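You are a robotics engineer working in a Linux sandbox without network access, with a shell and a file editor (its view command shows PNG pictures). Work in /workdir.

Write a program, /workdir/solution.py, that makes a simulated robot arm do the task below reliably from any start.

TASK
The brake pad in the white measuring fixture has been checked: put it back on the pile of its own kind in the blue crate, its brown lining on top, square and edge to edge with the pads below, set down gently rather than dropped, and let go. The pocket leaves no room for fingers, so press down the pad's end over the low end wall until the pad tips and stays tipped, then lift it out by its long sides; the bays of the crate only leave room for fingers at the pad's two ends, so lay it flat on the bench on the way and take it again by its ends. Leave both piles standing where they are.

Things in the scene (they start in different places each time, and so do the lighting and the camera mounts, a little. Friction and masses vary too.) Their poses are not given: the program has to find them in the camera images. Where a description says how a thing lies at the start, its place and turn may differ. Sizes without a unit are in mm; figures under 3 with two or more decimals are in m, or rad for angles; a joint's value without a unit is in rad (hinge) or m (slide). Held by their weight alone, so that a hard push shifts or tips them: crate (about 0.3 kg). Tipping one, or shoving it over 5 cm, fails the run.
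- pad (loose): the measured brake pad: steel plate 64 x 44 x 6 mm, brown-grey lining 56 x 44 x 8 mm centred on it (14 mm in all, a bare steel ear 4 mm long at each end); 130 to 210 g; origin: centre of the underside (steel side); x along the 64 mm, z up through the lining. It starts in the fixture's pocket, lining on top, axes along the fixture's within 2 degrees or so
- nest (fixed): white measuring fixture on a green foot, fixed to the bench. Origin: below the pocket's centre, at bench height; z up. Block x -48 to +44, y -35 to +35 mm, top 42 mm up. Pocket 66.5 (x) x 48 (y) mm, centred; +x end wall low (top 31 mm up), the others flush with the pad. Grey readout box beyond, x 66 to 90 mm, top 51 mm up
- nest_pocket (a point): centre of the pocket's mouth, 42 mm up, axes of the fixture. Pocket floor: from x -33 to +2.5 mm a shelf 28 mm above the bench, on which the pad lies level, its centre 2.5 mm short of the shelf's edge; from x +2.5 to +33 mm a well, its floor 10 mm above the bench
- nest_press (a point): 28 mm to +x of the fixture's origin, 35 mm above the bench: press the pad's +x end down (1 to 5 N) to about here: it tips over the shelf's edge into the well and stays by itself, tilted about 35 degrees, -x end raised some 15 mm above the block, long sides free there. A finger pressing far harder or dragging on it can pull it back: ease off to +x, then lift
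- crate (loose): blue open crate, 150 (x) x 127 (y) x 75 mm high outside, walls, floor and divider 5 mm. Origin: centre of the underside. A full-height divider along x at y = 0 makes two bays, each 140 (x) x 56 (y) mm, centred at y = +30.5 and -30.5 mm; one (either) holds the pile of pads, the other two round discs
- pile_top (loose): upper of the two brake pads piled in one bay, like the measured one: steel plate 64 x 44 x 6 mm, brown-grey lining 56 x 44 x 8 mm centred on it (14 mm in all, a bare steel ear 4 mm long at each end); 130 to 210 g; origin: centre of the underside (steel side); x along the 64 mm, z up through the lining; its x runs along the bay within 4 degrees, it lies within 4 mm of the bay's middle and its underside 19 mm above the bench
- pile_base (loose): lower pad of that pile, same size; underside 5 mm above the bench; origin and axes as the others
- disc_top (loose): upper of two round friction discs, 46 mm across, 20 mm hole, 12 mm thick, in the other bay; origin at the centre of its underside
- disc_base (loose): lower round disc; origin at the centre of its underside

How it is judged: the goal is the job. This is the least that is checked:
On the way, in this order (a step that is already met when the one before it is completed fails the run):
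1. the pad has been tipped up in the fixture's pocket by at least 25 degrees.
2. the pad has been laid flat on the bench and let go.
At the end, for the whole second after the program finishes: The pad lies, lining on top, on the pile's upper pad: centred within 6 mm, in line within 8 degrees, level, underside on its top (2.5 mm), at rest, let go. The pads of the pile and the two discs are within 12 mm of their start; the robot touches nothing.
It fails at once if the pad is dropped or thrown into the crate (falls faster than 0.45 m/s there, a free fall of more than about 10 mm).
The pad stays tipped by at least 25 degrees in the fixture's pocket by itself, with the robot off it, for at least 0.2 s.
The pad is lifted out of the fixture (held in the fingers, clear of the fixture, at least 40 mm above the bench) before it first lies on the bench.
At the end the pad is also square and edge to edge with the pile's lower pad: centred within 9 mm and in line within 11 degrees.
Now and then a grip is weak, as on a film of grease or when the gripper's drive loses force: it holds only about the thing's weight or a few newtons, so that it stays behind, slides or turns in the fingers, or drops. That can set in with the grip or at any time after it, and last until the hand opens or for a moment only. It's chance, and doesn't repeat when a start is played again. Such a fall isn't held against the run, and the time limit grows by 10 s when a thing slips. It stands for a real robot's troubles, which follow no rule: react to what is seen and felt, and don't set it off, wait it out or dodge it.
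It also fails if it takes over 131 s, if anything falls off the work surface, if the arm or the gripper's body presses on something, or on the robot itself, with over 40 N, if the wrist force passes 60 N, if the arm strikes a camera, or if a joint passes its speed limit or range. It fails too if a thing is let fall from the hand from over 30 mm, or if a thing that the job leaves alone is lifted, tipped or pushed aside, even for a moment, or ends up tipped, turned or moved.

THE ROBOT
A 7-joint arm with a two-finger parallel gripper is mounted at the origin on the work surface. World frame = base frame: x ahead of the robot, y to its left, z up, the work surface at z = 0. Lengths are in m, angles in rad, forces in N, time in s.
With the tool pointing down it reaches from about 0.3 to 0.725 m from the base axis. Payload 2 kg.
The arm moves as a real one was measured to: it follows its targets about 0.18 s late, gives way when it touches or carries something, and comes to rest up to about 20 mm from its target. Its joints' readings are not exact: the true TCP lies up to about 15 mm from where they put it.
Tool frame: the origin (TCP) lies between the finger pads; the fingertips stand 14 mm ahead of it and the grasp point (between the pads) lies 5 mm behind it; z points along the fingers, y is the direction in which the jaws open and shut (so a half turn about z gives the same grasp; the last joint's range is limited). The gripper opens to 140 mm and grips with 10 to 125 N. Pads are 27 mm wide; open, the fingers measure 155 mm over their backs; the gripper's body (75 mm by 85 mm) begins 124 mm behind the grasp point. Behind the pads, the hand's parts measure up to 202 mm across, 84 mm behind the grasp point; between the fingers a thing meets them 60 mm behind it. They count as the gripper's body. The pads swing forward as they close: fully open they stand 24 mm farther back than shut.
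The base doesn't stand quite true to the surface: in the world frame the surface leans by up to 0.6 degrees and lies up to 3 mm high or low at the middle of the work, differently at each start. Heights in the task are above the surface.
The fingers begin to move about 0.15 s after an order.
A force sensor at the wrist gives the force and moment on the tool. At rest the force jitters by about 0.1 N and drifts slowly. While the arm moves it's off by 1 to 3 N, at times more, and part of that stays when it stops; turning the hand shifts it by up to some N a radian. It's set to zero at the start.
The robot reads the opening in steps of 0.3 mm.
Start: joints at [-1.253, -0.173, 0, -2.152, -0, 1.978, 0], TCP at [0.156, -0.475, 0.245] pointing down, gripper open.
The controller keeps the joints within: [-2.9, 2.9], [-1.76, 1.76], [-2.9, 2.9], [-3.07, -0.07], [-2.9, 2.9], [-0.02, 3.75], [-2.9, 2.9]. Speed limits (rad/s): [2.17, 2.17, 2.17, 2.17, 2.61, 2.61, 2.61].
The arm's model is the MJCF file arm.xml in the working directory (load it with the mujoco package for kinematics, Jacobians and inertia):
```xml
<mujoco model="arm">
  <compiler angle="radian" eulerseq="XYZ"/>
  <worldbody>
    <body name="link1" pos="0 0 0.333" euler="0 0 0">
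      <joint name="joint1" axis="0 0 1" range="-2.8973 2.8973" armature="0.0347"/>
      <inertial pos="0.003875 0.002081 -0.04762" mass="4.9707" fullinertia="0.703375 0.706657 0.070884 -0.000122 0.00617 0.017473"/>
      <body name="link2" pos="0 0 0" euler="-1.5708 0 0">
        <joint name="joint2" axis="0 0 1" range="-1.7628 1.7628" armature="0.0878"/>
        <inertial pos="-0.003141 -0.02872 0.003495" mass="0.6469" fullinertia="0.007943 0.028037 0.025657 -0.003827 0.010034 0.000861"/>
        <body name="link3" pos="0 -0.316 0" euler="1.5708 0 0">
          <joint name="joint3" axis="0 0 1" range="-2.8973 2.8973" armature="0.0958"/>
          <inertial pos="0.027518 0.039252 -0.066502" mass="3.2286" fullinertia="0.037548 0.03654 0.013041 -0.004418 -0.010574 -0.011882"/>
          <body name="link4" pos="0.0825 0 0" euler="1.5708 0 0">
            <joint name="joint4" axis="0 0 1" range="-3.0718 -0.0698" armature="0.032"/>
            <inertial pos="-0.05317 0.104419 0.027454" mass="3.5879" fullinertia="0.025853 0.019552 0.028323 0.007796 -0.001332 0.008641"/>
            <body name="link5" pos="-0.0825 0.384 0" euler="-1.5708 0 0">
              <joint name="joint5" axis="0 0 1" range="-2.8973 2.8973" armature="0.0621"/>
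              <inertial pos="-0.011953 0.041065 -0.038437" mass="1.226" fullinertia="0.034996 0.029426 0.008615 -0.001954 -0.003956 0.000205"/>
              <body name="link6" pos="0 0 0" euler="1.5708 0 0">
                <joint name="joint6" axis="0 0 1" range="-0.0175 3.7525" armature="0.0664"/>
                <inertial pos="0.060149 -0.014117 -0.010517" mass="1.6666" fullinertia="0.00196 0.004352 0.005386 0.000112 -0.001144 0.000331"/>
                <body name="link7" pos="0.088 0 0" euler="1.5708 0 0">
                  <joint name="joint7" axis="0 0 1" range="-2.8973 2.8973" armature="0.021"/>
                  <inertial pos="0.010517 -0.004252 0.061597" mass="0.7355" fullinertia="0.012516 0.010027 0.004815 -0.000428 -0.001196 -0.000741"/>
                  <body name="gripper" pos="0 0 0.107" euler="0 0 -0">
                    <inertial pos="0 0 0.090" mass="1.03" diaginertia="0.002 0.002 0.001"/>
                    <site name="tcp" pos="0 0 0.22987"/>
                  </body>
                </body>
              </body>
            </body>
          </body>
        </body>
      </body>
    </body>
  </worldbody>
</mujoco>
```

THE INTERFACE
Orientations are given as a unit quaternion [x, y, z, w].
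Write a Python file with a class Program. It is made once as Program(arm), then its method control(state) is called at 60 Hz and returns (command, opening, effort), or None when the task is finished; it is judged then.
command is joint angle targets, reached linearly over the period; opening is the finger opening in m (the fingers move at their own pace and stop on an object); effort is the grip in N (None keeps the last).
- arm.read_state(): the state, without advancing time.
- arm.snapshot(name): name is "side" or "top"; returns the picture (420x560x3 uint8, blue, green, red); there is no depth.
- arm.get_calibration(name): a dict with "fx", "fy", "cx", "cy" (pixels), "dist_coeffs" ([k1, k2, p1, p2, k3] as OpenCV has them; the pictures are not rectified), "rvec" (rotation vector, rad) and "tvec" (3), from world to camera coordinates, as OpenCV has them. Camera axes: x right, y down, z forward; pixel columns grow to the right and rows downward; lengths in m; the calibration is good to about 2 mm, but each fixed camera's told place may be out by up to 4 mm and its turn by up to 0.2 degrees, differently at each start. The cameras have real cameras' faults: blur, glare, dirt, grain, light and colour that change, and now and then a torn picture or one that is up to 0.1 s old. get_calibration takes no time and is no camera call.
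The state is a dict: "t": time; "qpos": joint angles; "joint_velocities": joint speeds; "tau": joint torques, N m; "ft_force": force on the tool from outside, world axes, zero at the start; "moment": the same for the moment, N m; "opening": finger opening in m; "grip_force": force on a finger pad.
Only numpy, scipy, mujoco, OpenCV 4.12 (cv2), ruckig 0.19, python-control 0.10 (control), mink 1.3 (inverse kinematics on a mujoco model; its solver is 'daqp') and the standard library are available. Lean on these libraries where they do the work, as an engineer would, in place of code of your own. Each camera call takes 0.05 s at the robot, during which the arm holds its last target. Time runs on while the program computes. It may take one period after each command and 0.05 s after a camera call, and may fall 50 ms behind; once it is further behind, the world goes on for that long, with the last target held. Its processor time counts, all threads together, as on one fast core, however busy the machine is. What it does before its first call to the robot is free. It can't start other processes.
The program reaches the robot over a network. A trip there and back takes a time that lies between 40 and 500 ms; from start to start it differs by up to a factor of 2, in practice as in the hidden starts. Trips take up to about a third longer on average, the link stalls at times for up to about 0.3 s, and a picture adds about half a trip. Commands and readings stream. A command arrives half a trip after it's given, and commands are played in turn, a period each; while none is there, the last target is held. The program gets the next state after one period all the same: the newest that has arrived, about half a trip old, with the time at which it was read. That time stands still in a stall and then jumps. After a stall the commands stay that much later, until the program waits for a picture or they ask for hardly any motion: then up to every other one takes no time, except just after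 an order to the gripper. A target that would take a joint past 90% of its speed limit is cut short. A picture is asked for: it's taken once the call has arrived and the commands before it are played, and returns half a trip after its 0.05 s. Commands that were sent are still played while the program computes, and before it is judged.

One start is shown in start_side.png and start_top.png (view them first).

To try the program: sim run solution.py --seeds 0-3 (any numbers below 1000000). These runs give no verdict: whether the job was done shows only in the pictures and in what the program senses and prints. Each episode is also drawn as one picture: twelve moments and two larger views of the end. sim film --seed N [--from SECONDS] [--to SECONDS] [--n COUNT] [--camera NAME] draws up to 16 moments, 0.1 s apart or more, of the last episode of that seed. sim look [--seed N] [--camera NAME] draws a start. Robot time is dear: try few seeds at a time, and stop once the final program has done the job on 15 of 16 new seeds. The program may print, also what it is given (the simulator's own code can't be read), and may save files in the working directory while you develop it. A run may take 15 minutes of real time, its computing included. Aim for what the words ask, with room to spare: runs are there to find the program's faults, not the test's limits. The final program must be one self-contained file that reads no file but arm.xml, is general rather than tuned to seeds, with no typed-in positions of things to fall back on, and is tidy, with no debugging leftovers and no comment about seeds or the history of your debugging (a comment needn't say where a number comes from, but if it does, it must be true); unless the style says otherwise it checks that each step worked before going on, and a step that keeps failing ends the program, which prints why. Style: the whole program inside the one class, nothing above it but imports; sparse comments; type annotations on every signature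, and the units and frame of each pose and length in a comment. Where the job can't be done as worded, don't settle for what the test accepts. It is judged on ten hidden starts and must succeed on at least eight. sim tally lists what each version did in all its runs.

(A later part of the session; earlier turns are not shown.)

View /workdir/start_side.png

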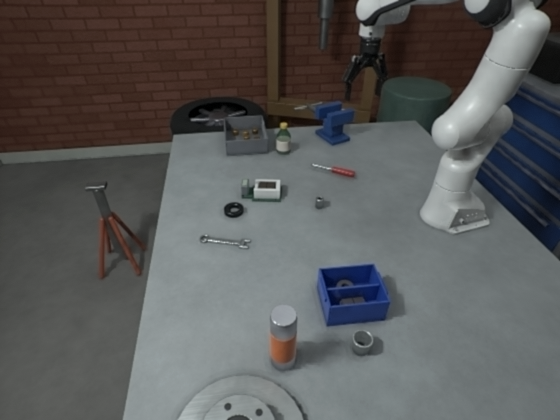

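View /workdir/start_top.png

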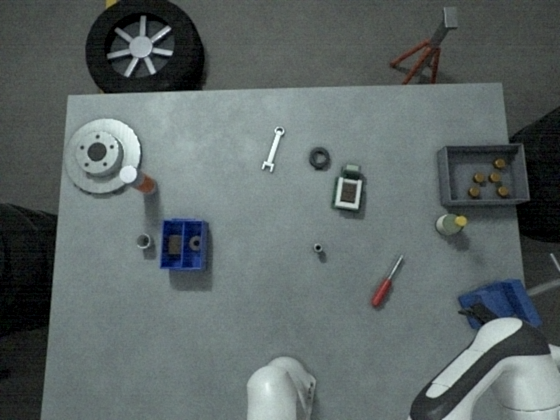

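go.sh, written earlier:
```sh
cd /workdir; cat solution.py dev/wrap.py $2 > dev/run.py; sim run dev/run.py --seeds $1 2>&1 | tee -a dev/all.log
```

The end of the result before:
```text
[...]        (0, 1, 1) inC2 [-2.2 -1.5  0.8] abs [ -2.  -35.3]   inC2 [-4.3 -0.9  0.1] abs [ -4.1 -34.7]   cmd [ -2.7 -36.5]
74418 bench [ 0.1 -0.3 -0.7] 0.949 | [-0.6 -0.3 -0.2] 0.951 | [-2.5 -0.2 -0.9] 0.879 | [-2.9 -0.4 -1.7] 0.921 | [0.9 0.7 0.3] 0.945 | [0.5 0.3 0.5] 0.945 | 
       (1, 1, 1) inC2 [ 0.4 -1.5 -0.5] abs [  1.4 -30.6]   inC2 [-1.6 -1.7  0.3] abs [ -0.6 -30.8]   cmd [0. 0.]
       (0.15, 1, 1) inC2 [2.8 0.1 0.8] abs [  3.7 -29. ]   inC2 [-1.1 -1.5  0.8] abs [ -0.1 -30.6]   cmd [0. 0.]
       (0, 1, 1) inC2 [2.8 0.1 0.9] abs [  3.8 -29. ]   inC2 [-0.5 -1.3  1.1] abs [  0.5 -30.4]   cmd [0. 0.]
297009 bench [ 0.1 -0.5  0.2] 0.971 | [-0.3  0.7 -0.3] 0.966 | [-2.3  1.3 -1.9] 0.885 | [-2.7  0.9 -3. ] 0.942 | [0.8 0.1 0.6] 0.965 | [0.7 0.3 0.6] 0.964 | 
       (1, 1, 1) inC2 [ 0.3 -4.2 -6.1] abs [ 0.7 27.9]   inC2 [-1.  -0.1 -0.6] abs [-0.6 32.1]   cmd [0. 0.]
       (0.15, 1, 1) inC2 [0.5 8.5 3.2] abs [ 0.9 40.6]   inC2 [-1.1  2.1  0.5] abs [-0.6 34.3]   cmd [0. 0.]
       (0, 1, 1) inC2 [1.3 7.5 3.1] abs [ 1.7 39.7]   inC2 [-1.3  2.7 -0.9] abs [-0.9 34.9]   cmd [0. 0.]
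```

```bash
cd /workdir; cat > dev/ed.py <<'E'
class Ed:
    def __init__(e,f='/workdir/solution.py'):e.f=f;e.s=open(f).read()
    def rep(e,a,b):
        assert e.s.count(a)==1,(e.s.count(a),a);e.s=e.s.replace(a,b)
    def between(e,a,b,new):
        i=e.s.index(a);j=e.s.index(b,i) if b else len(e.s);e.s=e.s[:i]+new+e.s[j:]
    def save(e):open(e.f,'w').write(e.s)
E
python - <<'E'
import sys;sys.path.insert(0,'dev');from ed import Ed
e=Ed()
e.rep("""steps: Sequence[float], rounds: int = 10, weights: Sequence[float] = (1, 1, 1)) -> tuple[np.ndarray, np.ndarray]:""","""steps: Sequence[float], rounds: int = 10, luma_weight: float = 1.0) -> tuple[np.ndarray, np.ndarray]:""")
e.rep("* weights[k] / noise / blur**2","* (1 if k else luma_weight) / noise / blur**2")
e.rep("self._crate_scene, place, (0.001, 0.001, 0.015))","self._crate_scene, place, (0.001, 0.001, 0.015), luma_weight=0.03)")
e.rep("(0.001, 0.001, 0.015), 2)","(0.001, 0.001, 0.015), 2, 0.03)")
e.rep("key=lambda option: option[1][0])[0], steps)\n        return guess[:3], explained","key=lambda option: option[1][0])[0], steps,\n                                     luma_weight=0.1)\n        return guess[:3], explained")
e.between("    def _fit_pile(","    def _find_pile(",'''    def _fit_top_pad(self, picture: np.ndarray, below: list[np.ndarray], starts: Sequence[float]) -> np.ndarray:
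        """Place in the crate's frame of the pile's top pad, given the places of the pads below it.

        Shadows mislead the brightness and reflections the colour, so two weightings are averaged.
        """
        crate = self._frame(*self.crate)

        def scene(place: np.ndarray) -> list:
            pads = [*below, place] if below else [place, place]
            return [(crate, self.CRATE)] + [(crate @ self._frame(*pad, 0.005 + 0.014 * level), self.PAD)
                                            for level, pad in enumerate(pads)]

        top = self.PILE_TOP + 0.014 * bool(below)
        window = self._window(picture, crate @ self._frame(0, self.bay, 0, top), (-54, 54, -28, 28, 0, 0), 3)
        steps = (0.001, 0.001, 0.02)
        start = max(((x, self.bay, 0) for x in starts), key=lambda at: self._fit(window, scene, at, steps, 0)[1].sum())
        return np.mean([self._fit(window, scene, start, steps, luma_weight=weight)[0] for weight in (1, 0.15)], axis=0)

''')
e.between("        place = self._fit_pile(picture, self.bay, self.PILE_TOP)[0]","    def _map_room",'''        x, y, yaw = self._fit_top_pad(picture, [], np.arange(-0.012, 0.013, 0.003))
        return np.r_[x, self.bay + np.clip(0.8 * (y - self.bay), -0.0025, 0.0025), np.clip(0.6 * yaw, -0.035, 0.035)]

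''')
e.rep('''place, explained = self._fit_pile(picture, self.bay, self.PILE_TOP + 0.014)
        print("top pad", place, self.pile, explained)''','''place = self._fit_top_pad(picture, [self.pile] * 2, self.pile[0] + np.arange(-0.03, 0.031, 0.003))
        print("top pad", place, self.pile)''')
e.save()
E
cat > dev/inj.py <<'E'

_Log = Program
class Program(_Log):
    # key: (grip number, seconds after the grip, mode)
    PLAN = eval(open('/workdir/dev/plan.txt').read())
    grips = 0; since = None; active = False; done = False; gone = 0; count = 0
    def control(s, st):
        r = super().control(st)
        if r is None or s.key not in s.PLAN: return r
        n, delay, mode = s.PLAN[s.key]
        if s.held_width is None: s.since = None; s.done |= s.active; s.active = False
        elif s.since is None: s.since = 0; s.grips += 1
        else: s.since += 1 / 60
        if s.since is not None and s.grips == n and s.since >= delay and not s.done and not s.active: s.active = True; print('INJECT', mode, st['t'], s.planned.new_position)
        if s.active:
            s.count += 1
            s.gone = s.gone + 1 if st['grip_force'] < 0.05 else 0
            if (mode == 'drop' and s.count > 25) or s.gone > 6: s.active = False; s.done = True
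            else: return r[0], s.held_width + (0.002 if mode == 'drop' else -mode), r[2]
        return r
E
python - <<'E'
import pickle
for s in range(10):print(s,int(abs(pickle.load(open(f'/workdir/dev/data/s{s}.pkl','rb'))['cal']['top']['tvec'][0])*1e7))
E
echo "{266654:(1,0.5,'drop'),141794:(1,2.4,'drop'),244916:(2,3.2,'drop'),407951:(1,1.3,0.00012)}" > dev/plan.txt
bash dev/go.sh 8-9 dev/inj.py; bash dev/go.sh 0-1 dev/inj.py
```

```text
0 244916
1 407951
2 74418
3 297009
4 140264
5 248913
6 148068
7 601333
8 266654
9 141794
seed 8: ran (85.68 s, 2.44 s of it while the program computed)
  peaks (forces smoothed over 0.04 s; joint_speed as a share of its limit): {'wrist_N': 7.27, 'joint_speed': 0.66}
  printed:
    0.0 _feel_nest lag 30
      learn [-0. -0. -1.  0.] surprise mm 4.1
      learn [0.9754 0.2206 0.     0.    ] surprise mm -9.2
      learn [-0.2206  0.9754  0.      0.    ] surprise mm -0.6
    16.9 _tip_pad lag 20
    21.1 _lift_out lag 18
      close 0.044 0.03999 59.3 [ 0.3901  0.2255  0.0432  0.2198 -0.0013] [0.3899 0.226  0.0427 0.2225 0.    ]
    INJECT drop 25.0167 [0.3898558796866231, 0.22598456208409154, 0.06436666666666668, 0.2224673850154354, 6.458142093199249e-84]
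    25.1 _lay_down lag 19
    At 25.9 s the pad slipped out of the fingers; looking for it.
    25.9 _back_off lag 19
    26.8 _stand_aside lag 22
    bench 0.7688225507736206 0.07284813 [0.3142 0.2399 1.7017]
    nest [-0.0007 -0.0008 -0.0058] [0.9399 0.9422 0.9436]
    28.4 _tip_pad lag 28
    35.9 _lift_out lag 19
      close 0.044 0.03999 59.2 [ 0.3899  0.2263  0.0432  0.2201 -0.0002] [0.3899 0.226  0.0427 0.2225 0.    ]
    40.3 _lay_down lag 26
    48.3 _square_up lag 23
      learn [0. 0. 1. 0.] surprise mm 0.1
      close 0.044 0.04278 20.3 [ 0.5225 -0.1345  0.0002 -1.8238  0.0007] [ 0.522  -0.135   0.0001 -1.8239  0.    ]
      close 0.064 0.06262 21.1 [ 0.5224 -0.1351 -0.0017 -0.2567 -0.001 ] [ 0.522  -0.135  -0.0021 -0.2531  0.    ]
    60.5 _stand_aside lag 19
    bench 0.9082048535346985 0.48339644 [ 0.522 -0.132  1.309]
    seen [ 0.5227 -0.1339  1.3225] [0.9434 0.9659 0.9379] [0.654  1.1424]
      learn [ 0.9682 -0.2503  0.      0.    ] surprise mm 0.0
      learn [0.2538 0.9672 0.     0.    ] surprise mm 1.3
    62.5 _carry_into_bay lag 19
      close 0.064 0.06014 60.6 [ 0.5231 -0.1339 -0.0015 -0.2487 -0.001 ] [ 0.5227 -0.1339 -0.0021 -0.2483  0.    ]
    74.3 _seat lag 19
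    middle -0.0013899859449217102 True
    stacked at 0.0338163416294768 [-0.0026  0.0312  0.0324  1.    ]
    80.7 _stand_aside lag 18
    bench 0.6889458298683167 0.067719445 [ 0.4512 -0.3478  0.3927]
    top pad [-0.0031  0.0306 -0.0097] [-0.0025  0.0324  0.0054]
    Done at 82.4 s: the pad is on its pile.
    82.425 {'nest': array([0.3933, 0.2268, 0.2225]), 'crate': array([ 0.5641, -0.3299, -0.1084]), 'pile': array([-0.0025,  0.0324,  0.0054]), 'spot': array([ 0.522, -0.135])} log 266654
seed 9: ran (71.35 s, 2.77 s of it while the program computed)
  peaks (forces smoothed over 0.04 s; joint_speed as a share of its limit): {'wrist_N': 9.47, 'joint_speed': 0.61}
  printed:
    0.0 _feel_nest lag 30
      learn [-0. -0. -1.  0.] surprise mm 4.6
      learn [0.924  0.3825 0.     0.    ] surprise mm 1.2
      learn [-0.3825  0.924   0.      0.    ] surprise mm 8.4
    15.5 _tip_pad lag 19
    18.9 _lift_out lag 20
      close 0.044 0.03999 59.2 [ 0.6219 -0.1691  0.0437  0.3941 -0.0026] [ 0.6216 -0.1693  0.0427  0.3925  0.    ]
    23.3 _lay_down lag 20
    INJECT drop 25.1 [0.4579057577589418, 0.07708218316934048, 0.10294034109533275, 1.6175122604883487, -0.4774040693952182]
    At 26.1 s the pad slipped out of the fingers; looking for it.
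    26.1 _back_off lag 20
    26.8 _stand_aside lag 21
    bench 0.9402109980583191 0.39265883 [0.42   0.129  1.5708]
    seen [0.422  0.1317 1.5637] [0.9656 0.8885 0.8439] [ 15.057 -17.5  ]
    28.9 _square_up lag 21
      learn [0. 0. 1. 0.] surprise mm 0.2
      close 0.044 0.04278 20.2 [0.4222 0.1315 0.0005 1.5627 0.0002] [0.422  0.1317 0.0001 1.5637 0.    ]
      close 0.064 0.06262 20.6 [ 0.4229  0.1321 -0.0012 -0.0053 -0.0021] [ 0.422   0.1317 -0.0021 -0.0071  0.    ]
    45.2 _stand_aside lag 19
    bench 0.9423017501831055 0.39128023 [0.423  0.126  1.5708]
    seen [0.425  0.1288 1.5428] [0.9692 0.8923 0.861 ] [ 2.9874 -2.9568]
      learn [-1.      0.0081  0.      0.    ] surprise mm -2.9
      learn [0.0076 1.     0.     0.    ] surprise mm -4.1
    47.5 _carry_into_bay lag 20
      close 0.064 0.06014 60.4 [ 0.4256  0.1292 -0.0013 -0.0256 -0.0015] [ 0.425   0.1288 -0.0021 -0.028   0.    ]
    60.0 _seat lag 32
    middle -0.0014613346414972667 True
    stacked at 0.03267421846633478 [ 0.0035 -0.0341  0.0314  1.    ]
    66.2 _stand_aside lag 19
    bench 0.4997084140777588 0.0311808 [0.5575 0.1283 0.3927]
    top pad [ 0.002  -0.0361  0.01  ] [ 0.0037 -0.033   0.0145]
    Done at 67.8 s: the pad is on its pile.
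    67.75 {'nest': array([ 0.6249, -0.168 ,  0.3925]), 'crate': array([0.5728, 0.233 , 0.3386]), 'pile': array([ 0.0037, -0.033 ,  0.0145]), 'spot': array([0.402, 0.159])} log 141794
seed 8 drawn, picture: /workdir/pics/film_20_8.png
seed 9 drawn, picture: /workdir/pics/film_20_9.png
2 run
seed 0: ran (69.98 s, 1.5 s of it while the program computed)
  peaks (forces smoothed over 0.04 s; joint_speed as a share of its limit): {'wrist_N': 11.44, 'joint_speed': 0.6}
  printed:
    0.0 _feel_nest lag 30
      learn [-0. -0. -1.  0.] surprise mm 8.0
      learn [ 0.6348 -0.7727 -0.      0.    ] surprise mm -5.2
      learn [0.7727 0.6348 0.     0.    ] surprise mm -2.1
    17.1 _tip_pad lag 26
    21.6 _lift_out lag 26
      close 0.044 0.03999 59.2 [ 0.505   0.1302  0.0435 -0.8869 -0.0001] [ 0.5045  0.1301  0.0427 -0.883   0.    ]
    26.0 _lay_down lag 31
    33.6 _square_up lag 28
      learn [0. 0. 1. 0.] surprise mm 0.8
      close 0.044 0.04309 20.1 [ 0.504  -0.0656  0.0002 -1.7009 -0.0001] [ 0.504  -0.066   0.0001 -1.701   0.    ]
      close 0.064 0.06262 21.3 [ 0.5041 -0.0656 -0.002  -0.1299 -0.0001] [ 0.504  -0.066  -0.0021 -0.1302  0.    ]
    47.3 _stand_aside lag 31
    bench 0.8628390431404114 0.40108526 [ 0.5048 -0.0724  1.4399]
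    seen [ 0.5056 -0.0744  1.3682] [0.9181 0.8281 0.8117] [ 1.6239 -8.3999]
      learn [ 0.9916 -0.1297  0.      0.    ] surprise mm 2.8
      learn [0.1261 0.992  0.     0.    ] surprise mm -8.4
    49.7 _carry_into_bay lag 26
      close 0.064 0.06014 60.3 [ 0.5069 -0.0744 -0.0009 -0.2005 -0.0032] [ 0.5056 -0.0744 -0.0021 -0.2026  0.    ]
    INJECT drop 60.325 [0.5733717419456457, -0.19907034434510262, 0.08270362764853299, -1.3908540211388993, 6.89853062418515e-18]
    Stopped at 68.2 s: the pad does not go into the bay
    68.1917 {'nest': array([ 0.5067,  0.1273, -0.883 ]), 'crate': array([ 0.5816, -0.2286,  0.1799]), 'pile': array([-0.0028,  0.0318,  0.035 ]), 'spot': array([ 0.504, -0.066])} log 244916
seed 1: ran (72.08 s, 2.33 s of it while the program computed)
  peaks (forces smoothed over 0.04 s; joint_speed as a share of its limit): {'wrist_N': 6.18, 'joint_speed': 0.4}
  printed:
    0.0 _feel_nest lag 30
      learn [-0. -0. -1.  0.] surprise mm 5.5
      learn [0.9541 0.2995 0.     0.    ] surprise mm -0.6
      learn [-0.2995  0.9541  0.      0.    ] surprise mm 13.0
    15.0 _tip_pad lag 21
    19.7 _lift_out lag 21
      close 0.044 0.03999 59.4 [ 0.4594 -0.3338  0.0431  0.3069 -0.0011] [ 0.4591 -0.3343  0.0427  0.3041  0.    ]
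    24.1 _lay_down lag 22
    INJECT 0.00012 24.7083 [0.4698722837834446, -0.3063068978594462, 0.10911268892076384, 0.41990507846302694, -0.06641345919354157]
    At 26.0 s the pad slipped out of the fingers; looking for it.
    26.0 _back_off lag 22
    27.0 _stand_aside lag 22
    bench 0.7411739826202393 0.22847949 [ 0.4751 -0.1751  1.0472]
    seen [ 0.4688 -0.1724  1.011 ] [0.909  0.2126 0.6868] [ -37.7675 -126.1477]
    28.2 _move_to_spot lag 22
      learn [0. 0. 1. 0.] surprise mm -0.1
      close 0.064 0.06076 60.5 [ 0.4691 -0.1728 -0.0009 -0.5638 -0.0019] [ 0.4688 -0.1724 -0.0021 -0.5598  0.    ]
    37.6 _lay_down lag 21
    45.7 _square_up lag 23
      learn [0. 0. 1. 0.] surprise mm 1.2
      close 0.044 0.04278 20.1 [ 0.5402  0.1649  0.0005 -1.2741  0.0005] [ 0.54    0.165   0.0001 -1.2743  0.    ]
      close 0.064 0.06293 20.8 [ 0.5398  0.1648 -0.0016  0.2931 -0.0002] [ 0.54    0.165  -0.0021  0.2965  0.    ]
    59.4 _stand_aside lag 21
    bench 0.5933145880699158 0.15368056 [0.5438 0.1429 0.2618]
    top pad [-0.0155 -0.0365 -0.0486] [-0.0035 -0.0309 -0.0161]
    61.5 _retake_in_bay lag 22
    Stopped at 70.5 s: the pad has fallen where the fingers cannot take it
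    70.4833 {'nest': array([ 0.4624, -0.3333,  0.3041]), 'crate': array([ 0.565 ,  0.3386, -0.069 ]), 'pile': array([-0.0035, -0.0309, -0.0161]), 'spot': array([0.54 , 0.165])} log 407951
seed 0 drawn, picture: /workdir/pics/film_22_0.png
seed 1 drawn, picture: /workdir/pics/film_22_1.png
2 run
```

```bash
cd /workdir; export OMP_NUM_THREADS=1; python dev/plot.py 244916 25 70; cat > dev/pics2.py <<'E'
from pics import *
rows=[]
for a in sys.argv[1:]:
    k,i,x,y=a.split(',');d=pickle.load(open(f'/workdir/dev/logs/{k}.pkl','rb'));P=Program(Arm(d));ims=pictures(d)[int(i)];R=32
    u,v=P._project(np.r_[float(x),float(y),.02]).round().astype(int);im=np.median(ims,0);im=np.clip(im*150/np.median(im[100:300,150:400]),0,255).astype(np.uint8)
    rows.append(cv2.resize(im[v-R:v+R,u-R:u+R],(448,448),interpolation=cv2.INTER_CUBIC))
while len(rows)%3:rows.append(rows[0]*0)
cv2.imwrite('/workdir/dev/c1.png',np.vstack([np.hstack(rows[i:i+3]) for i in range(0,len(rows),3)]))
E
python dev/pics2.py 407951,1,.47,-.17 407951,2,.54,.165 244916,1,.5,-.07 266654,1,.39,.22 141794,1,.42,.13 141794,3,.57,.23
```

View /workdir/dev/c1.png

View /workdir/dev/p.png

View /workdir/pics/film_22_0.png

```text
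[[-0.63 -1.33 -0.3   1.03  0.14 -0.04 -0.01]
 [ 0.82  1.29  0.75  1.09  0.71  0.54  0.52]] [ 0.003   0.0035  0.0017  0.002   0.0062  0.0029 -0.     -0.0082 -0.0008
 -0.0024 -0.0037  0.0028  0.0122 -0.0062  0.0002 -0.0058]
```

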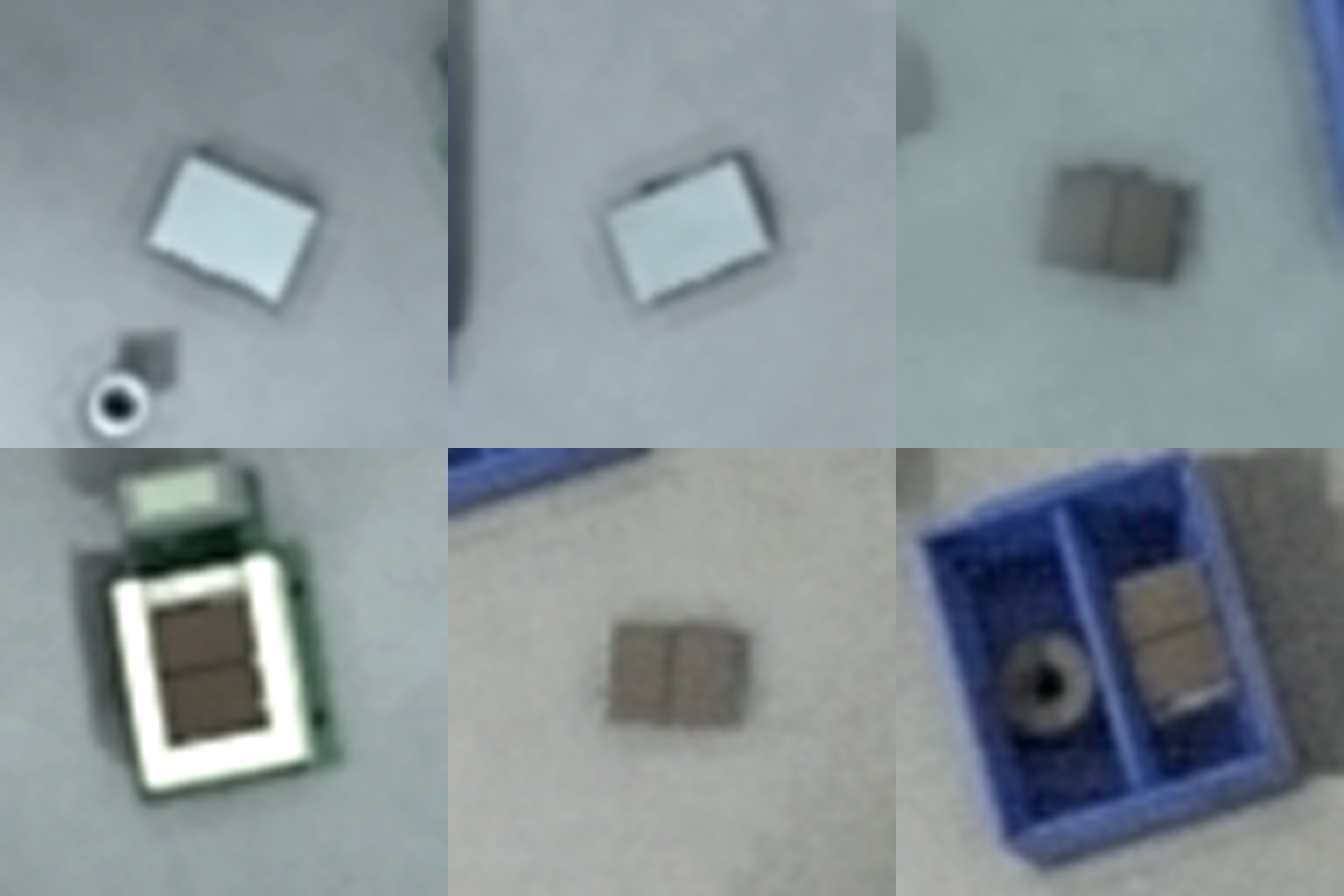

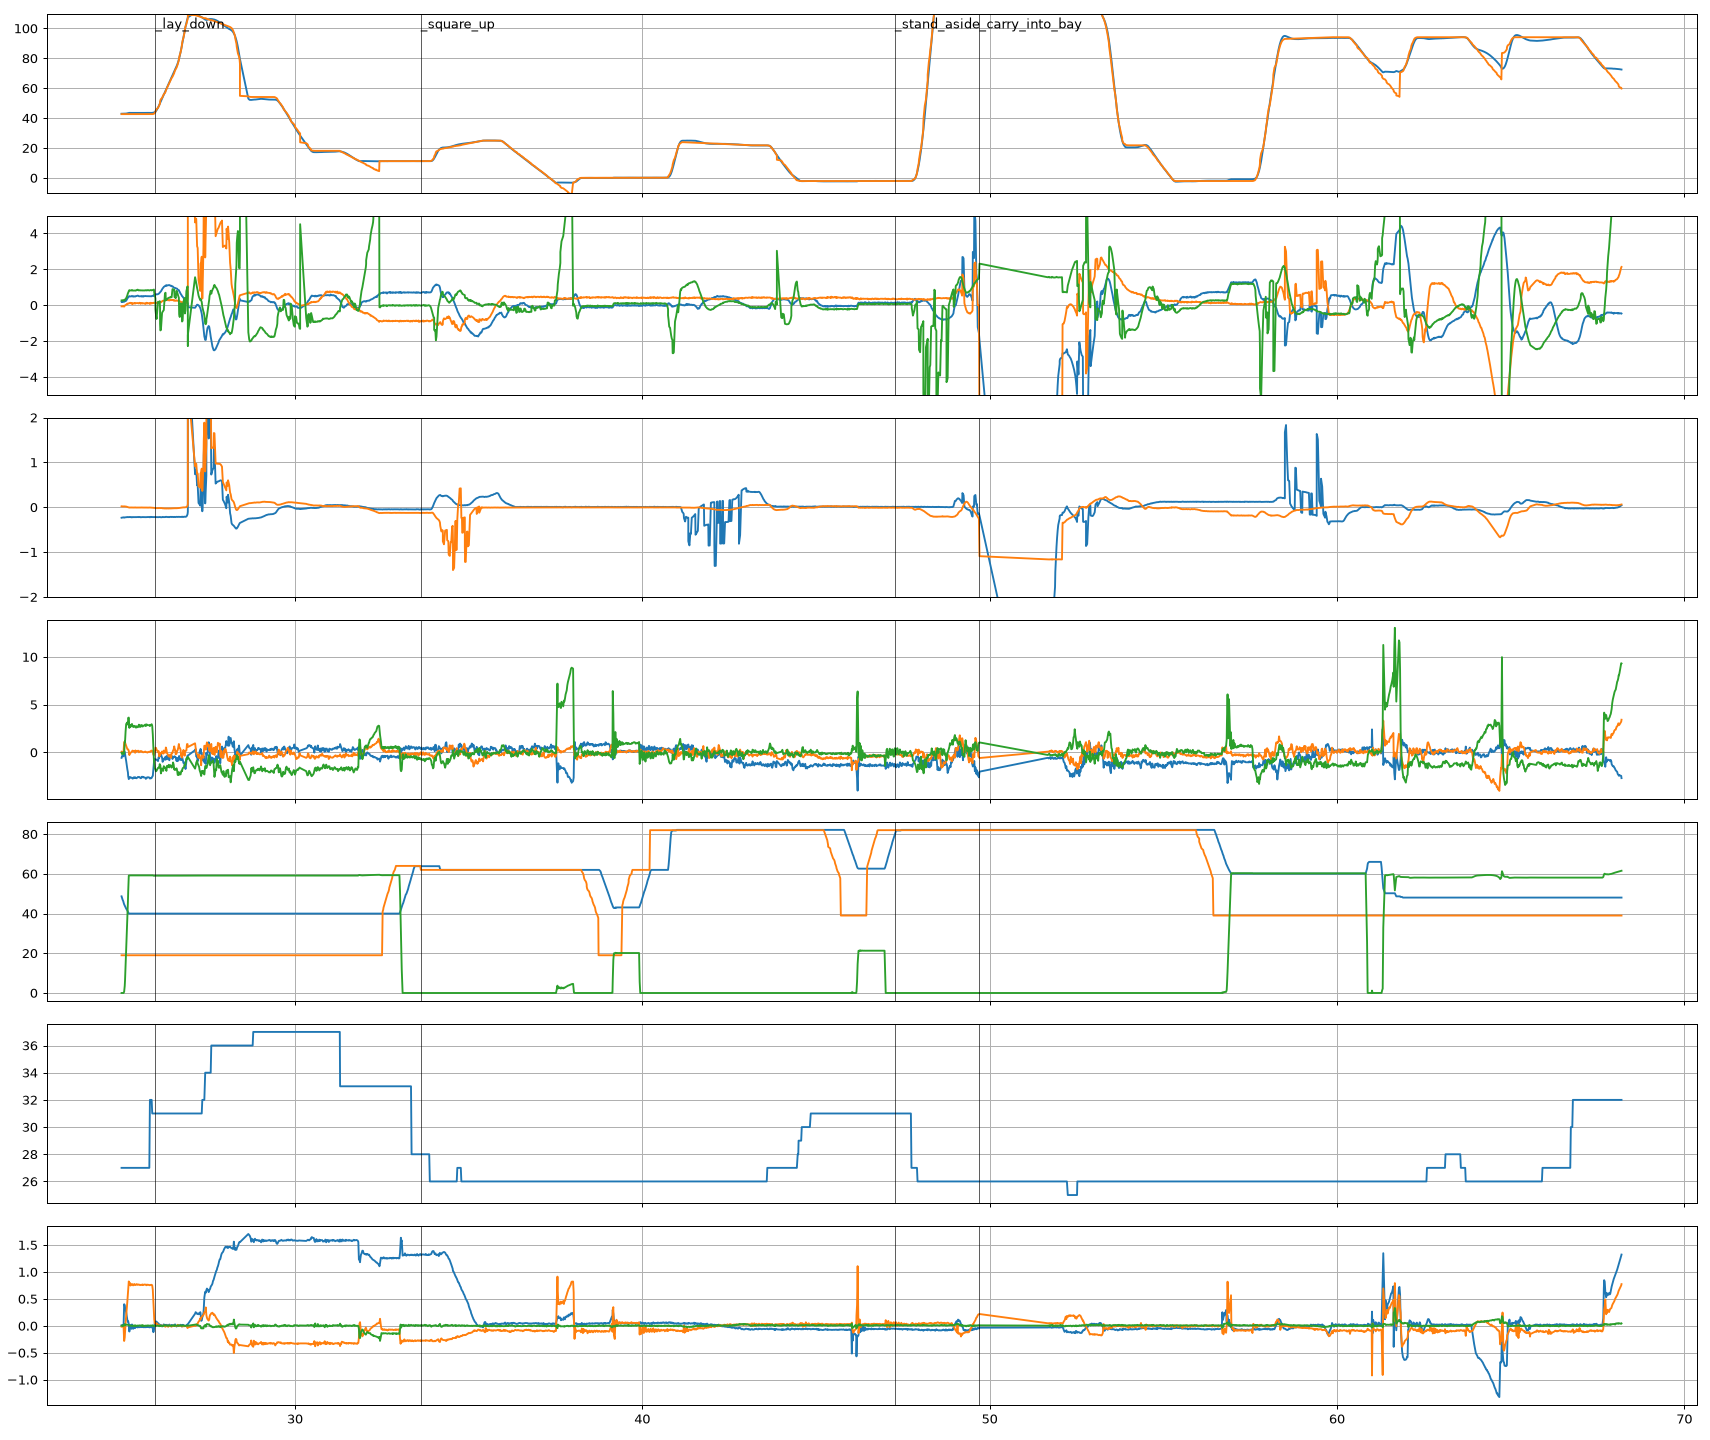

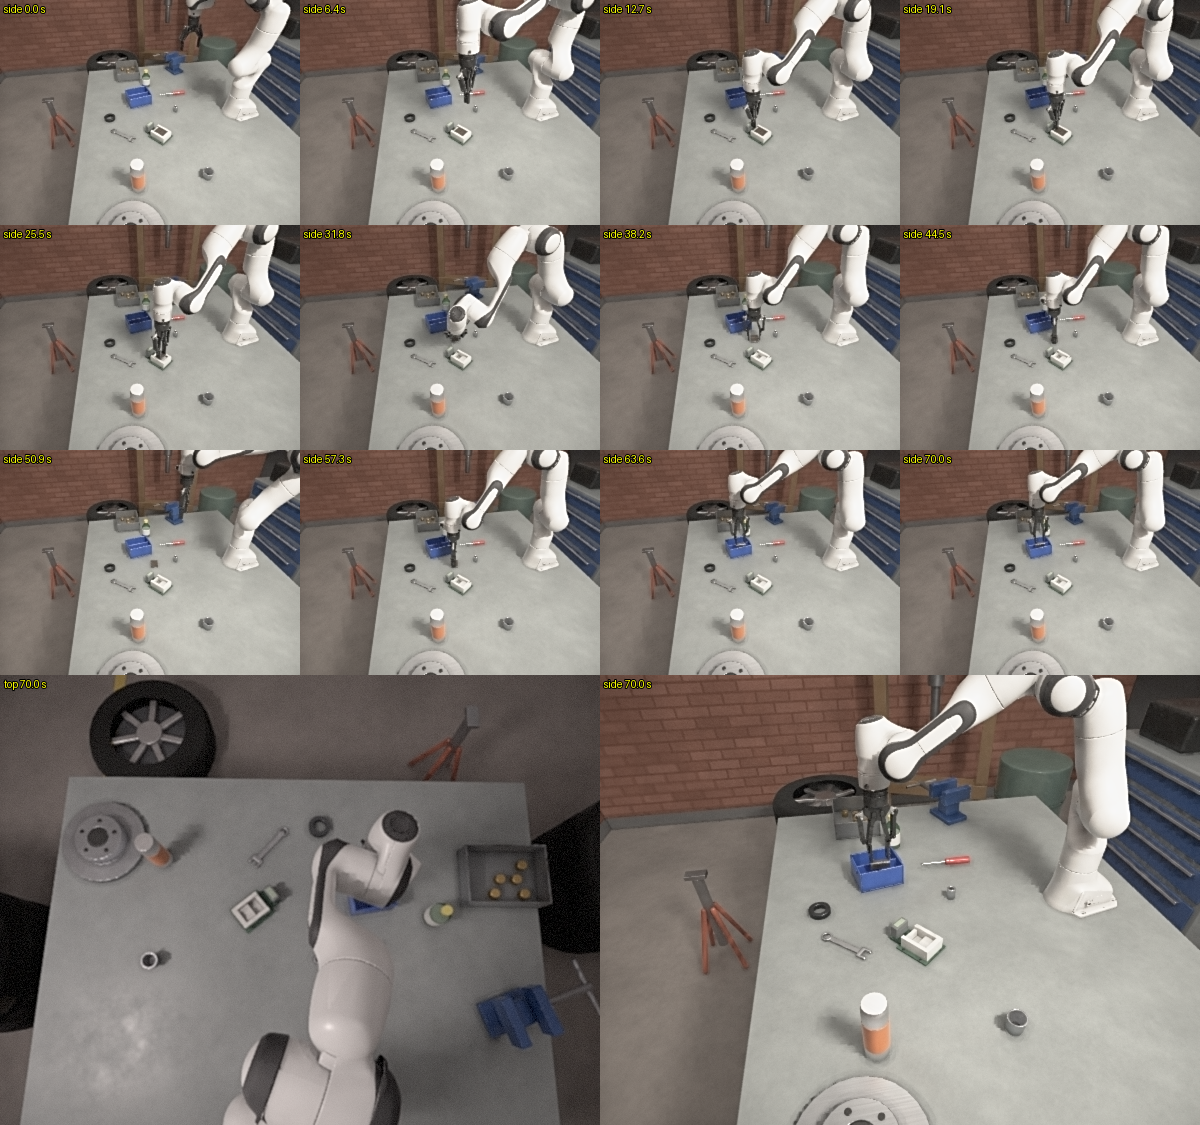

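```bash
cd /workdir; export OMP_NUM_THREADS=1; python - <<'E'
import sys;sys.path.insert(0,'dev');from ed import Ed
e=Ed()
e.between("    def _find_on_bench(","    def _find_on_nest(",'''    def _find_on_bench(self, picture: np.ndarray, near: np.ndarray) -> np.ndarray | None:
        """Rough place of something pad-shaped that has appeared on the bench near a scene point."""
        change = np.log((picture[..., 0] + 0.1) / (self.first_picture[..., 0] + 0.1))
        visible = np.ones_like(change)
        for place, box in ((self.crate, (-82, 82, -70, 70, 0, 75)), (self.nest, (-48, 44, -35, 35, 0, 46))):
            cv2.fillConvexPoly(visible, self._outline(self._frame(*place), box), 0)
        tip = self._kinematics(self.q_ref)[0]
        joints = np.vstack([self.data.xpos[4:], tip])
        for point in np.linspace(joints[:-1], joints[1:], 4).reshape(-1, 3):
            cv2.fillConvexPoly(visible, self._outline(self._frame(*point[:2], 0, point[2]), (-85, 85, -85, 85, 0, 0)), 0)
        change, visible = self._map(change, 0.01), self._map(visible, 0.01)
        edges = cv2.GaussianBlur(cv2.morphologyEx(change, cv2.MORPH_GRADIENT, np.ones((3, 3))) * visible, (0, 0), 1)
        edges = np.sqrt(np.maximum(edges - np.median(edges), 0))
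        x, y = self._template_grid(16, 13)
        template = np.float32(np.exp(-np.maximum(np.abs(x) - 32, y - 23) ** 2 / 50))
        promise = cv2.GaussianBlur(edges, (0, 0), 9) * (np.linalg.norm(self.grid - near[:2], axis=-1) < 0.16)
        score, place = self._match(edges, template, promise, np.pi)[0]
        print("bench", score, place)
        return place if score > 0.6 and np.linalg.norm(place[:2] - near[:2]) < 0.2 else None

    def _lining_up(self, picture: np.ndarray, place: np.ndarray) -> bool:
        """Whether the pad on the bench shows its brown lining rather than its grey steel."""
        points = np.array([[x, y, 0.014, 1] for x in np.linspace(-0.018, 0.018, 7) for y in np.linspace(-0.012, 0.012, 5)])
        pixels = self._project((points @ self._frame(*place).T)[None, :, :3])
        _, blue, red = (cv2.remap(picture, pixels, None, cv2.INTER_LINEAR)
                        - cv2.remap(self.first_picture, pixels, None, cv2.INTER_LINEAR))[0].mean(axis=0)
        print("brown", red - blue)
        return red - blue > 0.04

''')
e.between("    def _fit_loose_pad(","    # ---- The job",'''    def _fit_on_bench(self, picture: np.ndarray, place: np.ndarray, boxes: list) -> np.ndarray:
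        """Refine the place of the pad lying on the bench, with its shadow's offset as two more unknowns."""
        def scene(guess: np.ndarray) -> list:
            shadows = [(self._frame(*(guess[:2] + part * guess[3:]), guess[2]), [(-30, 30, -22, 22, -1, 0, 4)])
                       for part in (0.5, 1)]
            return [(self._frame(*guess[:3]), boxes)] + shadows

        frame = self._frame(*place)
        window = self._window(picture, frame, (-44, 44, -34, 34, 0, 14), 2)
        steps = (0.001, 0.001, 0.02, 0.002, 0.002)
        shadows = [np.r_[place, x, y] for x in (-0.006, 0.006) for y in (-0.006, 0.006)]
        starts = [start + np.r_[frame[:2, 0] * x, 0, 0, 0] for start in shadows for x in np.arange(-0.0075, 0.008, 0.0025)]
        starts.sort(key=lambda start: -self._fit(window, scene, start, steps, 0)[1][0])
        sharp, explained = max((self._fit(window, scene, start, steps, 5) for start in starts[:3]), key=lambda fit: fit[1][0])
        print("explained", explained)
        if explained[0] < 0.7:
            raise self.Failed("cannot make out the pad on the bench")
        if boxes is not self.PAD:
            return sharp[:3]
        # Lengthwise the groove is exact; crosswise, colour tells the pad from its shadow better.
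        shift = self._fit(window, scene, sharp, steps, luma_weight=0.1)[0][:2] - sharp[:2]
        return sharp[:3] + np.r_[frame[:2, 1] * np.clip(frame[:2, 1] @ shift, -0.002, 0.002), 0]

''')
e.rep('''    PAD = [(-32, 32, -22, 22, 0, 6, 0), (-28, -1, -22, 22, 6, 14, 1), (1, 28, -22, 22, 6, 14, 1),
           (-1, 1, -22, 22, 6, 13.5, 2)]
''','''    PAD = [(-32, 32, -22, 22, 0, 6, 0), (-28, -1, -22, 22, 6, 14, 1), (1, 28, -22, 22, 6, 14, 1),
           (-1, 1, -22, 22, 6, 13.5, 2)]
    OVERTURNED = [(-32, 32, -22, 22, 8, 14, 0), (-28, 28, -22, 22, 0, 8, 1)]
''')
e.save()
E
cat > dev/lab3.py <<'E'
from lab import *
import glob,time
np.set_printoptions(precision=4,suppress=True,linewidth=200)
for f in sorted(glob.glob('dev/logs/*.pkl')):
    d=pickle.load(open(f,'rb'));P=Program(Arm(d));G=pictures(d);S=[pic(P,x) for x in G];P.first_picture=S[0];P.crate=d['crate'];P.nest=d['nest'];L=d['log']
    ts=np.array([l[0]['t'] for l in L]);jumps=[i for i in range(5,len(L)) if ts[i]-ts[i-1]>1.0];print('==',f,len(S),len(jumps))
    for im,j in zip(S[1:],jumps+[len(L)-1]):
        P.q_ref=L[j][0]['qpos'];k=j-1
        while L[k][5] in('_stand_aside','_back_off') or k>j-5:k-=1
        near=L[k][2];print(' after',L[k][5],near[:2],end=' ');t=time.time()
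        p=P._find_on_bench(im,near)
        if p is not None:
            up=P._lining_up(im,p);p=P._fit_on_bench(im,p,P.PAD if up else P.OVERTURNED);print('      ->',up,p,(P._frame(*p)[:2,:2].T@(p[:2]-near[:2])*1e3).round(1),round(np.degrees(P._wrap(p[2]-near[3],np.pi/2)),1),round(time.time()-t,2))
E
python dev/lab3.py
```

```text
== dev/logs/140264.pkl 3 1
 after _square_up [ 0.4657 -0.1803] bench 0.7485417723655701 [ 0.4671 -0.1786  1.1781]
brown 0.12488197
explained [0.9409 0.9694 0.9596]
      -> True [ 0.465  -0.1789  1.193 ] [1.1 1.2] -0.5 0.67
 after _seat [ 0.6381 -0.2853] bench 0.40912359952926636 [ 0.7721 -0.2336  1.309 ]
== dev/logs/141794.pkl 4 2
 after _lay_down [0.407  0.1493] bench 0.8867172598838806 [0.42   0.129  1.5708]
brown 0.08216758
explained [0.9655 0.8809 0.8627]
      -> True [0.4193 0.1314 1.5273] [-17.4 -13.1] -24.3 0.57
 after _square_up [0.4229 0.132 ] bench 0.8663801550865173 [0.423  0.126  1.5708]
brown 0.08125292
explained [0.968  0.8918 0.8704]
      -> True [0.4232 0.1286 1.5274] [-3.5 -0.4] -2.2 0.54
 after _seat [0.5877 0.2014] bench 0.3454389274120331 [0.5698 0.1242 0.3927]
== dev/logs/148068.pkl 3 1
 after _square_up [ 0.6309 -0.006 ] bench 0.7881739735603333 [ 0.633  -0.006   1.5708]
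brown 0.104451545
explained [0.9261 0.811  0.8943]
      -> True [ 0.6327 -0.0052  1.55  ] [ 0.9 -1.8] -0.6 0.53
 after _seat [ 0.605  -0.2136] bench 0.33174827694892883 [ 0.7419 -0.2329  1.4399]
== dev/logs/244916.pkl 2 1
 after _square_up [ 0.5041 -0.0656] bench 0.8093177676200867 [ 0.5051 -0.0695  1.4399]
brown 0.06595125
explained [0.9278 0.7674 0.7211]
      -> True [ 0.5001 -0.0757  1.4395] [-10.5   2.7] -0.1 0.55
== dev/logs/248913.pkl 3 1
 after _square_up [ 0.5823 -0.0426] bench 0.8722013235092163 [ 0.5801 -0.0425  1.4399]
brown 0.107298315
explained [0.9608 0.9174 0.8756]
      -> True [ 0.5793 -0.0422  1.465 ] [0.1 3. ] -1.8 0.59
 after _seat [ 0.5359 -0.2405] bench 0.458191454410553 [ 0.4175 -0.1963  0.9163]
== dev/logs/266654.pkl 4 2
 after _lay_down [0.3925 0.2258] bench 0.5077658295631409 [0.4696 0.2529 1.9635]
 after _square_up [ 0.5223 -0.1351] bench 0.8260774612426758 [ 0.5234 -0.1318  1.309 ]
brown 0.14798969
explained [0.9483 0.9467 0.9036]
      -> True [ 0.5242 -0.1317  1.3108] [ 3.7 -0.9] -0.2 0.64
 after _seat [ 0.5645 -0.2984] bench 0.28819894790649414 [ 0.5373 -0.2111  0.2618]
== dev/logs/297009.pkl 3 1
 after _square_up [ 0.4684 -0.0567] bench 0.8868920803070068 [ 0.465  -0.06    1.4399]
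brown 0.10740664
explained [0.965  0.8966 0.7744]
      -> True [ 0.464  -0.0644  1.4872] [-8.   3.7] 2.2 0.56
 after _stack [0.5875 0.1455] bench 0.4219687879085541 [0.468  0.048  1.5708]
== dev/logs/407951.pkl 3 2
 after _lay_down [ 0.5055 -0.0537] bench 0.8837805390357971 [ 0.471  -0.174   1.0472]
brown -0.0072367284
explained [0.885  0.186  0.6887]
      -> False [ 0.4688 -0.1717  1.0262] [-119.9  -29.7] -9.5 0.4
 after _square_up [0.5398 0.1648] bench 0.8035086989402771 [0.5399 0.1616 1.8326]
brown -0.0464317
explained [0.8873 0.3073 0.8114]
      -> False [0.5396 0.1613 1.8498] [-3.3  1.2] -0.8 0.38
== dev/logs/601333.pkl 3 1
 after _square_up [ 0.4868 -0.1381] bench 0.7725987434387207 [ 0.4836 -0.1397  1.309 ]
brown 0.12373296
explained [0.9509 0.9738 0.9549]
      -> True [ 0.4863 -0.1388  1.2748] [-0.9  0.2] -1.1 0.72
 after _seat [ 0.4014 -0.332 ] bench 0.47415217757225037 [ 0.2989 -0.2788  1.1781]
== dev/logs/74418.pkl 3 1
 after _square_up [ 0.5161 -0.1626] bench 0.8235576152801514 [ 0.5145 -0.163   1.309 ]
brown 0.1541299
explained [0.9492 0.9232 0.9173]
      -> True [ 0.5162 -0.1615  1.2707] [1.  0.2] 0.2 0.56
 after _stack [ 0.441  -0.3424] bench 0.40707504749298096 [ 0.4652 -0.4549  1.1781]
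```

```bash
cd /workdir; export OMP_NUM_THREADS=1; cat > dev/lab4.py <<'E'
from lab import *
cases=[('244916',1,[0.5041,-0.0656,1.44]),('297009',1,[0.4684,-0.0567,1.45]),('266654',2,[0.5223,-0.1351,1.314]),('141794',2,[0.4229,0.132,1.565]),('148068',1,[.6309,-.006,1.56]),('140264',1,[.4657,-.1803,1.2]),('248913',1,[.5823,-.0426,1.496]),('601333',1,[.4868,-.1381,1.293]),('74418',1,[.5161,-.1626,1.267])]
if __name__=='__main__':
  out=[]
  for k,i,pl in cases:
    d=pickle.load(open(f'/workdir/dev/logs/{k}.pkl','rb'));P=Program(Arm(d));im=pic(P,pictures(d)[i]);g=np.arange(-.05,.05,.00033)
    o=ortho(P,im,P._frame(*pl),g,g,.014);a=np.clip(o[...,0]*200,0,255).astype(np.uint8);b=np.clip((o[...,2]-o[...,1])*1500+30,0,255).astype(np.uint8)
    r=[]
    for x in(a,b):
        x=cv2.cvtColor(x,cv2.COLOR_GRAY2BGR);cv2.rectangle(x,(151-67,151-85),(151+67,151+85),(0,0,255));cv2.line(x,(60,151),(84,151),(0,0,255));r.append(x)
    out.append(np.hstack(r))
  cv2.imwrite('dev/c1.png',np.vstack([np.hstack(out[i:i+3]) for i in(0,3,6)]))
E
python dev/lab4.py
```

View /workdir/dev/c1.png

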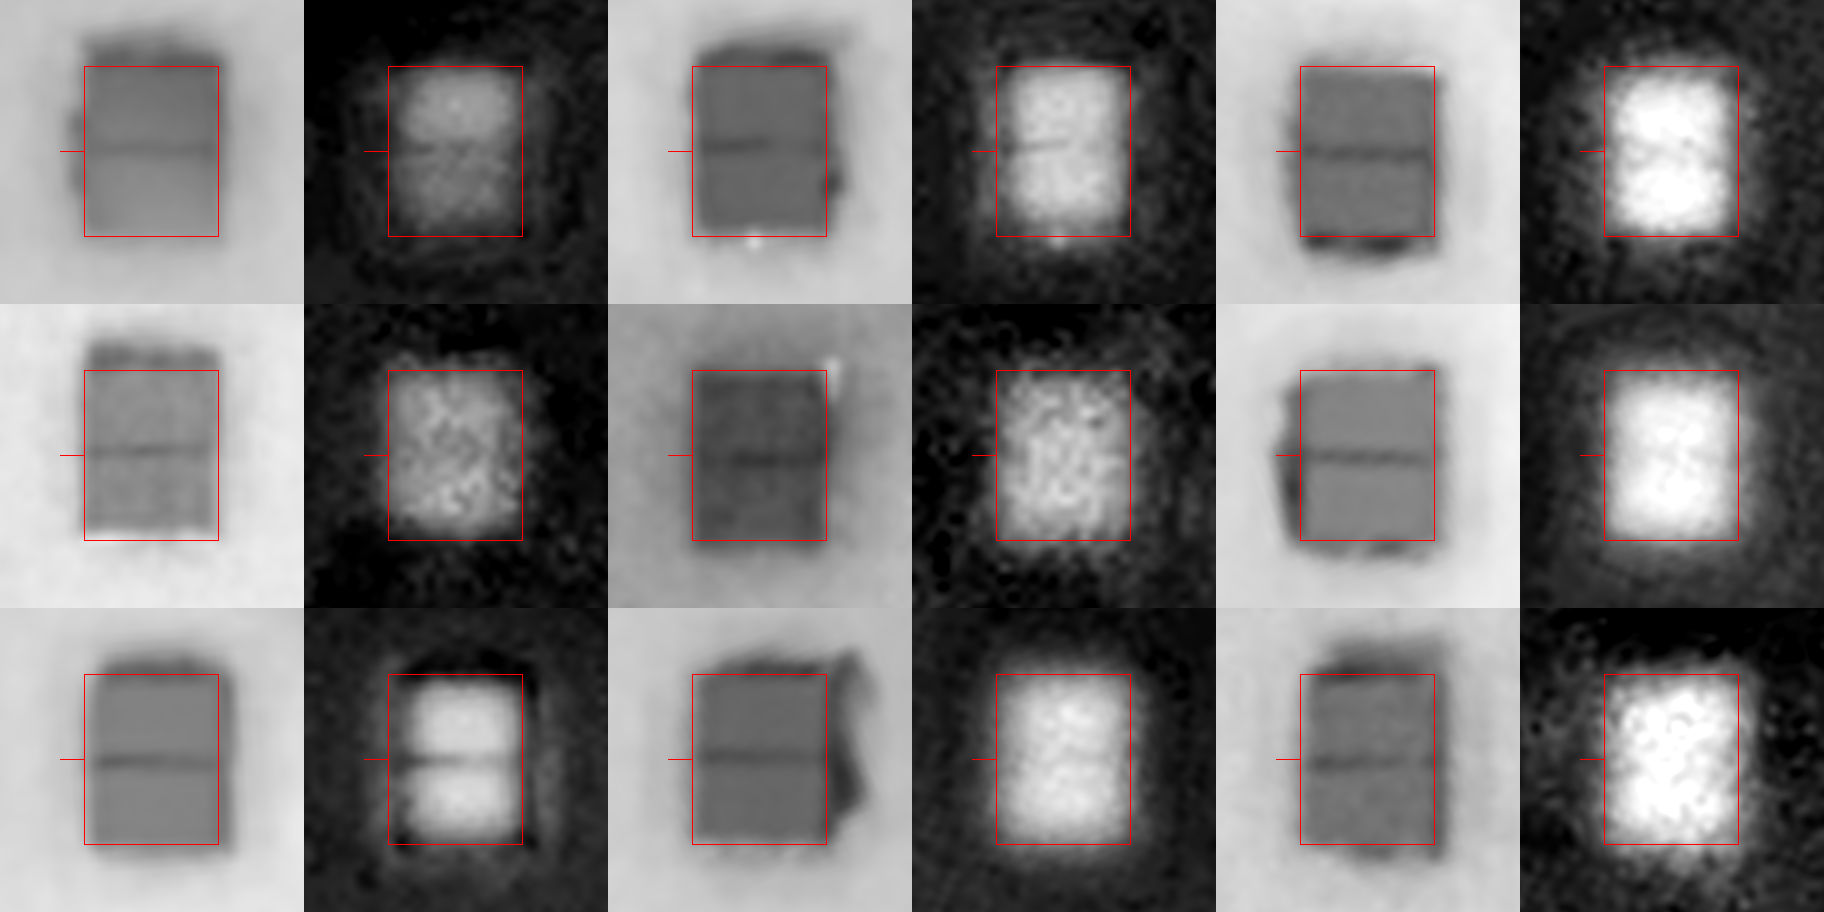

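```bash
cd /workdir; export OMP_NUM_THREADS=1; cat > dev/lab5.py <<'E'
from lab4 import *
for k,i,pl in cases:
    d=pickle.load(open(f'/workdir/dev/logs/{k}.pkl','rb'));P=Program(Arm(d));im=pic(P,pictures(d)[i]);F=P._frame(*pl);pl=np.array(pl)
    xs=np.arange(-.008,.008,.0001);gr=xs[ortho(P,im,F,xs,np.arange(-.016,.016,.002),.014)[...,0].mean(1).argmin()];print(k,'groove %.1f'%(gr*1e3),end=' ')
    w=P._window(im,F,(-44,44,-34,34,0,14),2)
    for z,lw in((13,0),(13,.05),(13,1)):
        p,e=P._fit(w,lambda g:[(P._frame(*g),[(-28,28,-22,22,z-.01,z,0)])],pl+[.002,-.003,.05],(.001,.001,.02),15,lw)
        print(np.r_[F[:2,:2].T@(p-pl)[:2]*1e3,(p-pl)[2]*57].round(1),e,end=' | ')
    print()
E
python dev/lab5.py
```

```text
244916 groove -1.1 [-1.9  1.7 -2.2] [0.66 0.81 0.82] | [-2.4  1.7 -2.5] [0.68 0.81 0.82] | [-8.5  0.9 -2.6] [0.78 0.72 0.7 ] | 
297009 groove -2.0 [-1.  -0.6 -0.8] [0.71 0.95 0.86] | [-1.  -0.5 -0.1] [0.72 0.95 0.86] | [-1.8  0.5  0.1] [0.76 0.95 0.85] | 
266654 groove 0.7 [ 0.9 -0.6 -0.2] [0.75 0.95 0.92] | [ 0.9 -0.6 -0.6] [0.75 0.95 0.92] | [ 1.5 -0.9 -1.3] [0.76 0.95 0.92] | 
141794 groove -1.7 [-1.6 -2.   0.4] [0.76 0.88 0.83] | [-2.1 -1.7  1.3] [0.77 0.87 0.84] | [-3.5 -0.8 -0.3] [0.82 0.86 0.83] | 
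148068 groove 1.6 [ 2.   0.7 -1.6] [0.84 0.82 0.9 ] | [ 1.7  0.5 -1.4] [0.84 0.82 0.9 ] | [ 0.4 -0.5 -0.6] [0.85 0.81 0.89] | 
140264 groove 0.6 [ 1.1  1.  -2.9] [0.61 0.97 0.95] | [ 1.1  1.  -2.8] [0.61 0.97 0.95] | [1.1 1.3 0.8] [0.61 0.97 0.95] | 
248913 groove 0.5 [1.9 2.3 1.7] [0.72 0.85 0.83] | [1.7 2.3 2. ] [0.72 0.85 0.83] | [1.4 2.8 0.6] [0.73 0.85 0.83] | 
601333 groove -1.1 [ 0.5  0.1 -1.3] [0.52 0.97 0.95] | [ 0.4  0.1 -1.8] [0.53 0.97 0.95] | [-0.9  0.3 -1.6] [0.56 0.96 0.95] | 
74418 groove 0.8 [ 2.2  0.7 -0.2] [0.6  0.9  0.91] | [ 2.   0.9 -0.2] [0.61 0.9  0.91] | [ 1.6  1.7 -4.6] [0.64 0.89 0.91] |
```

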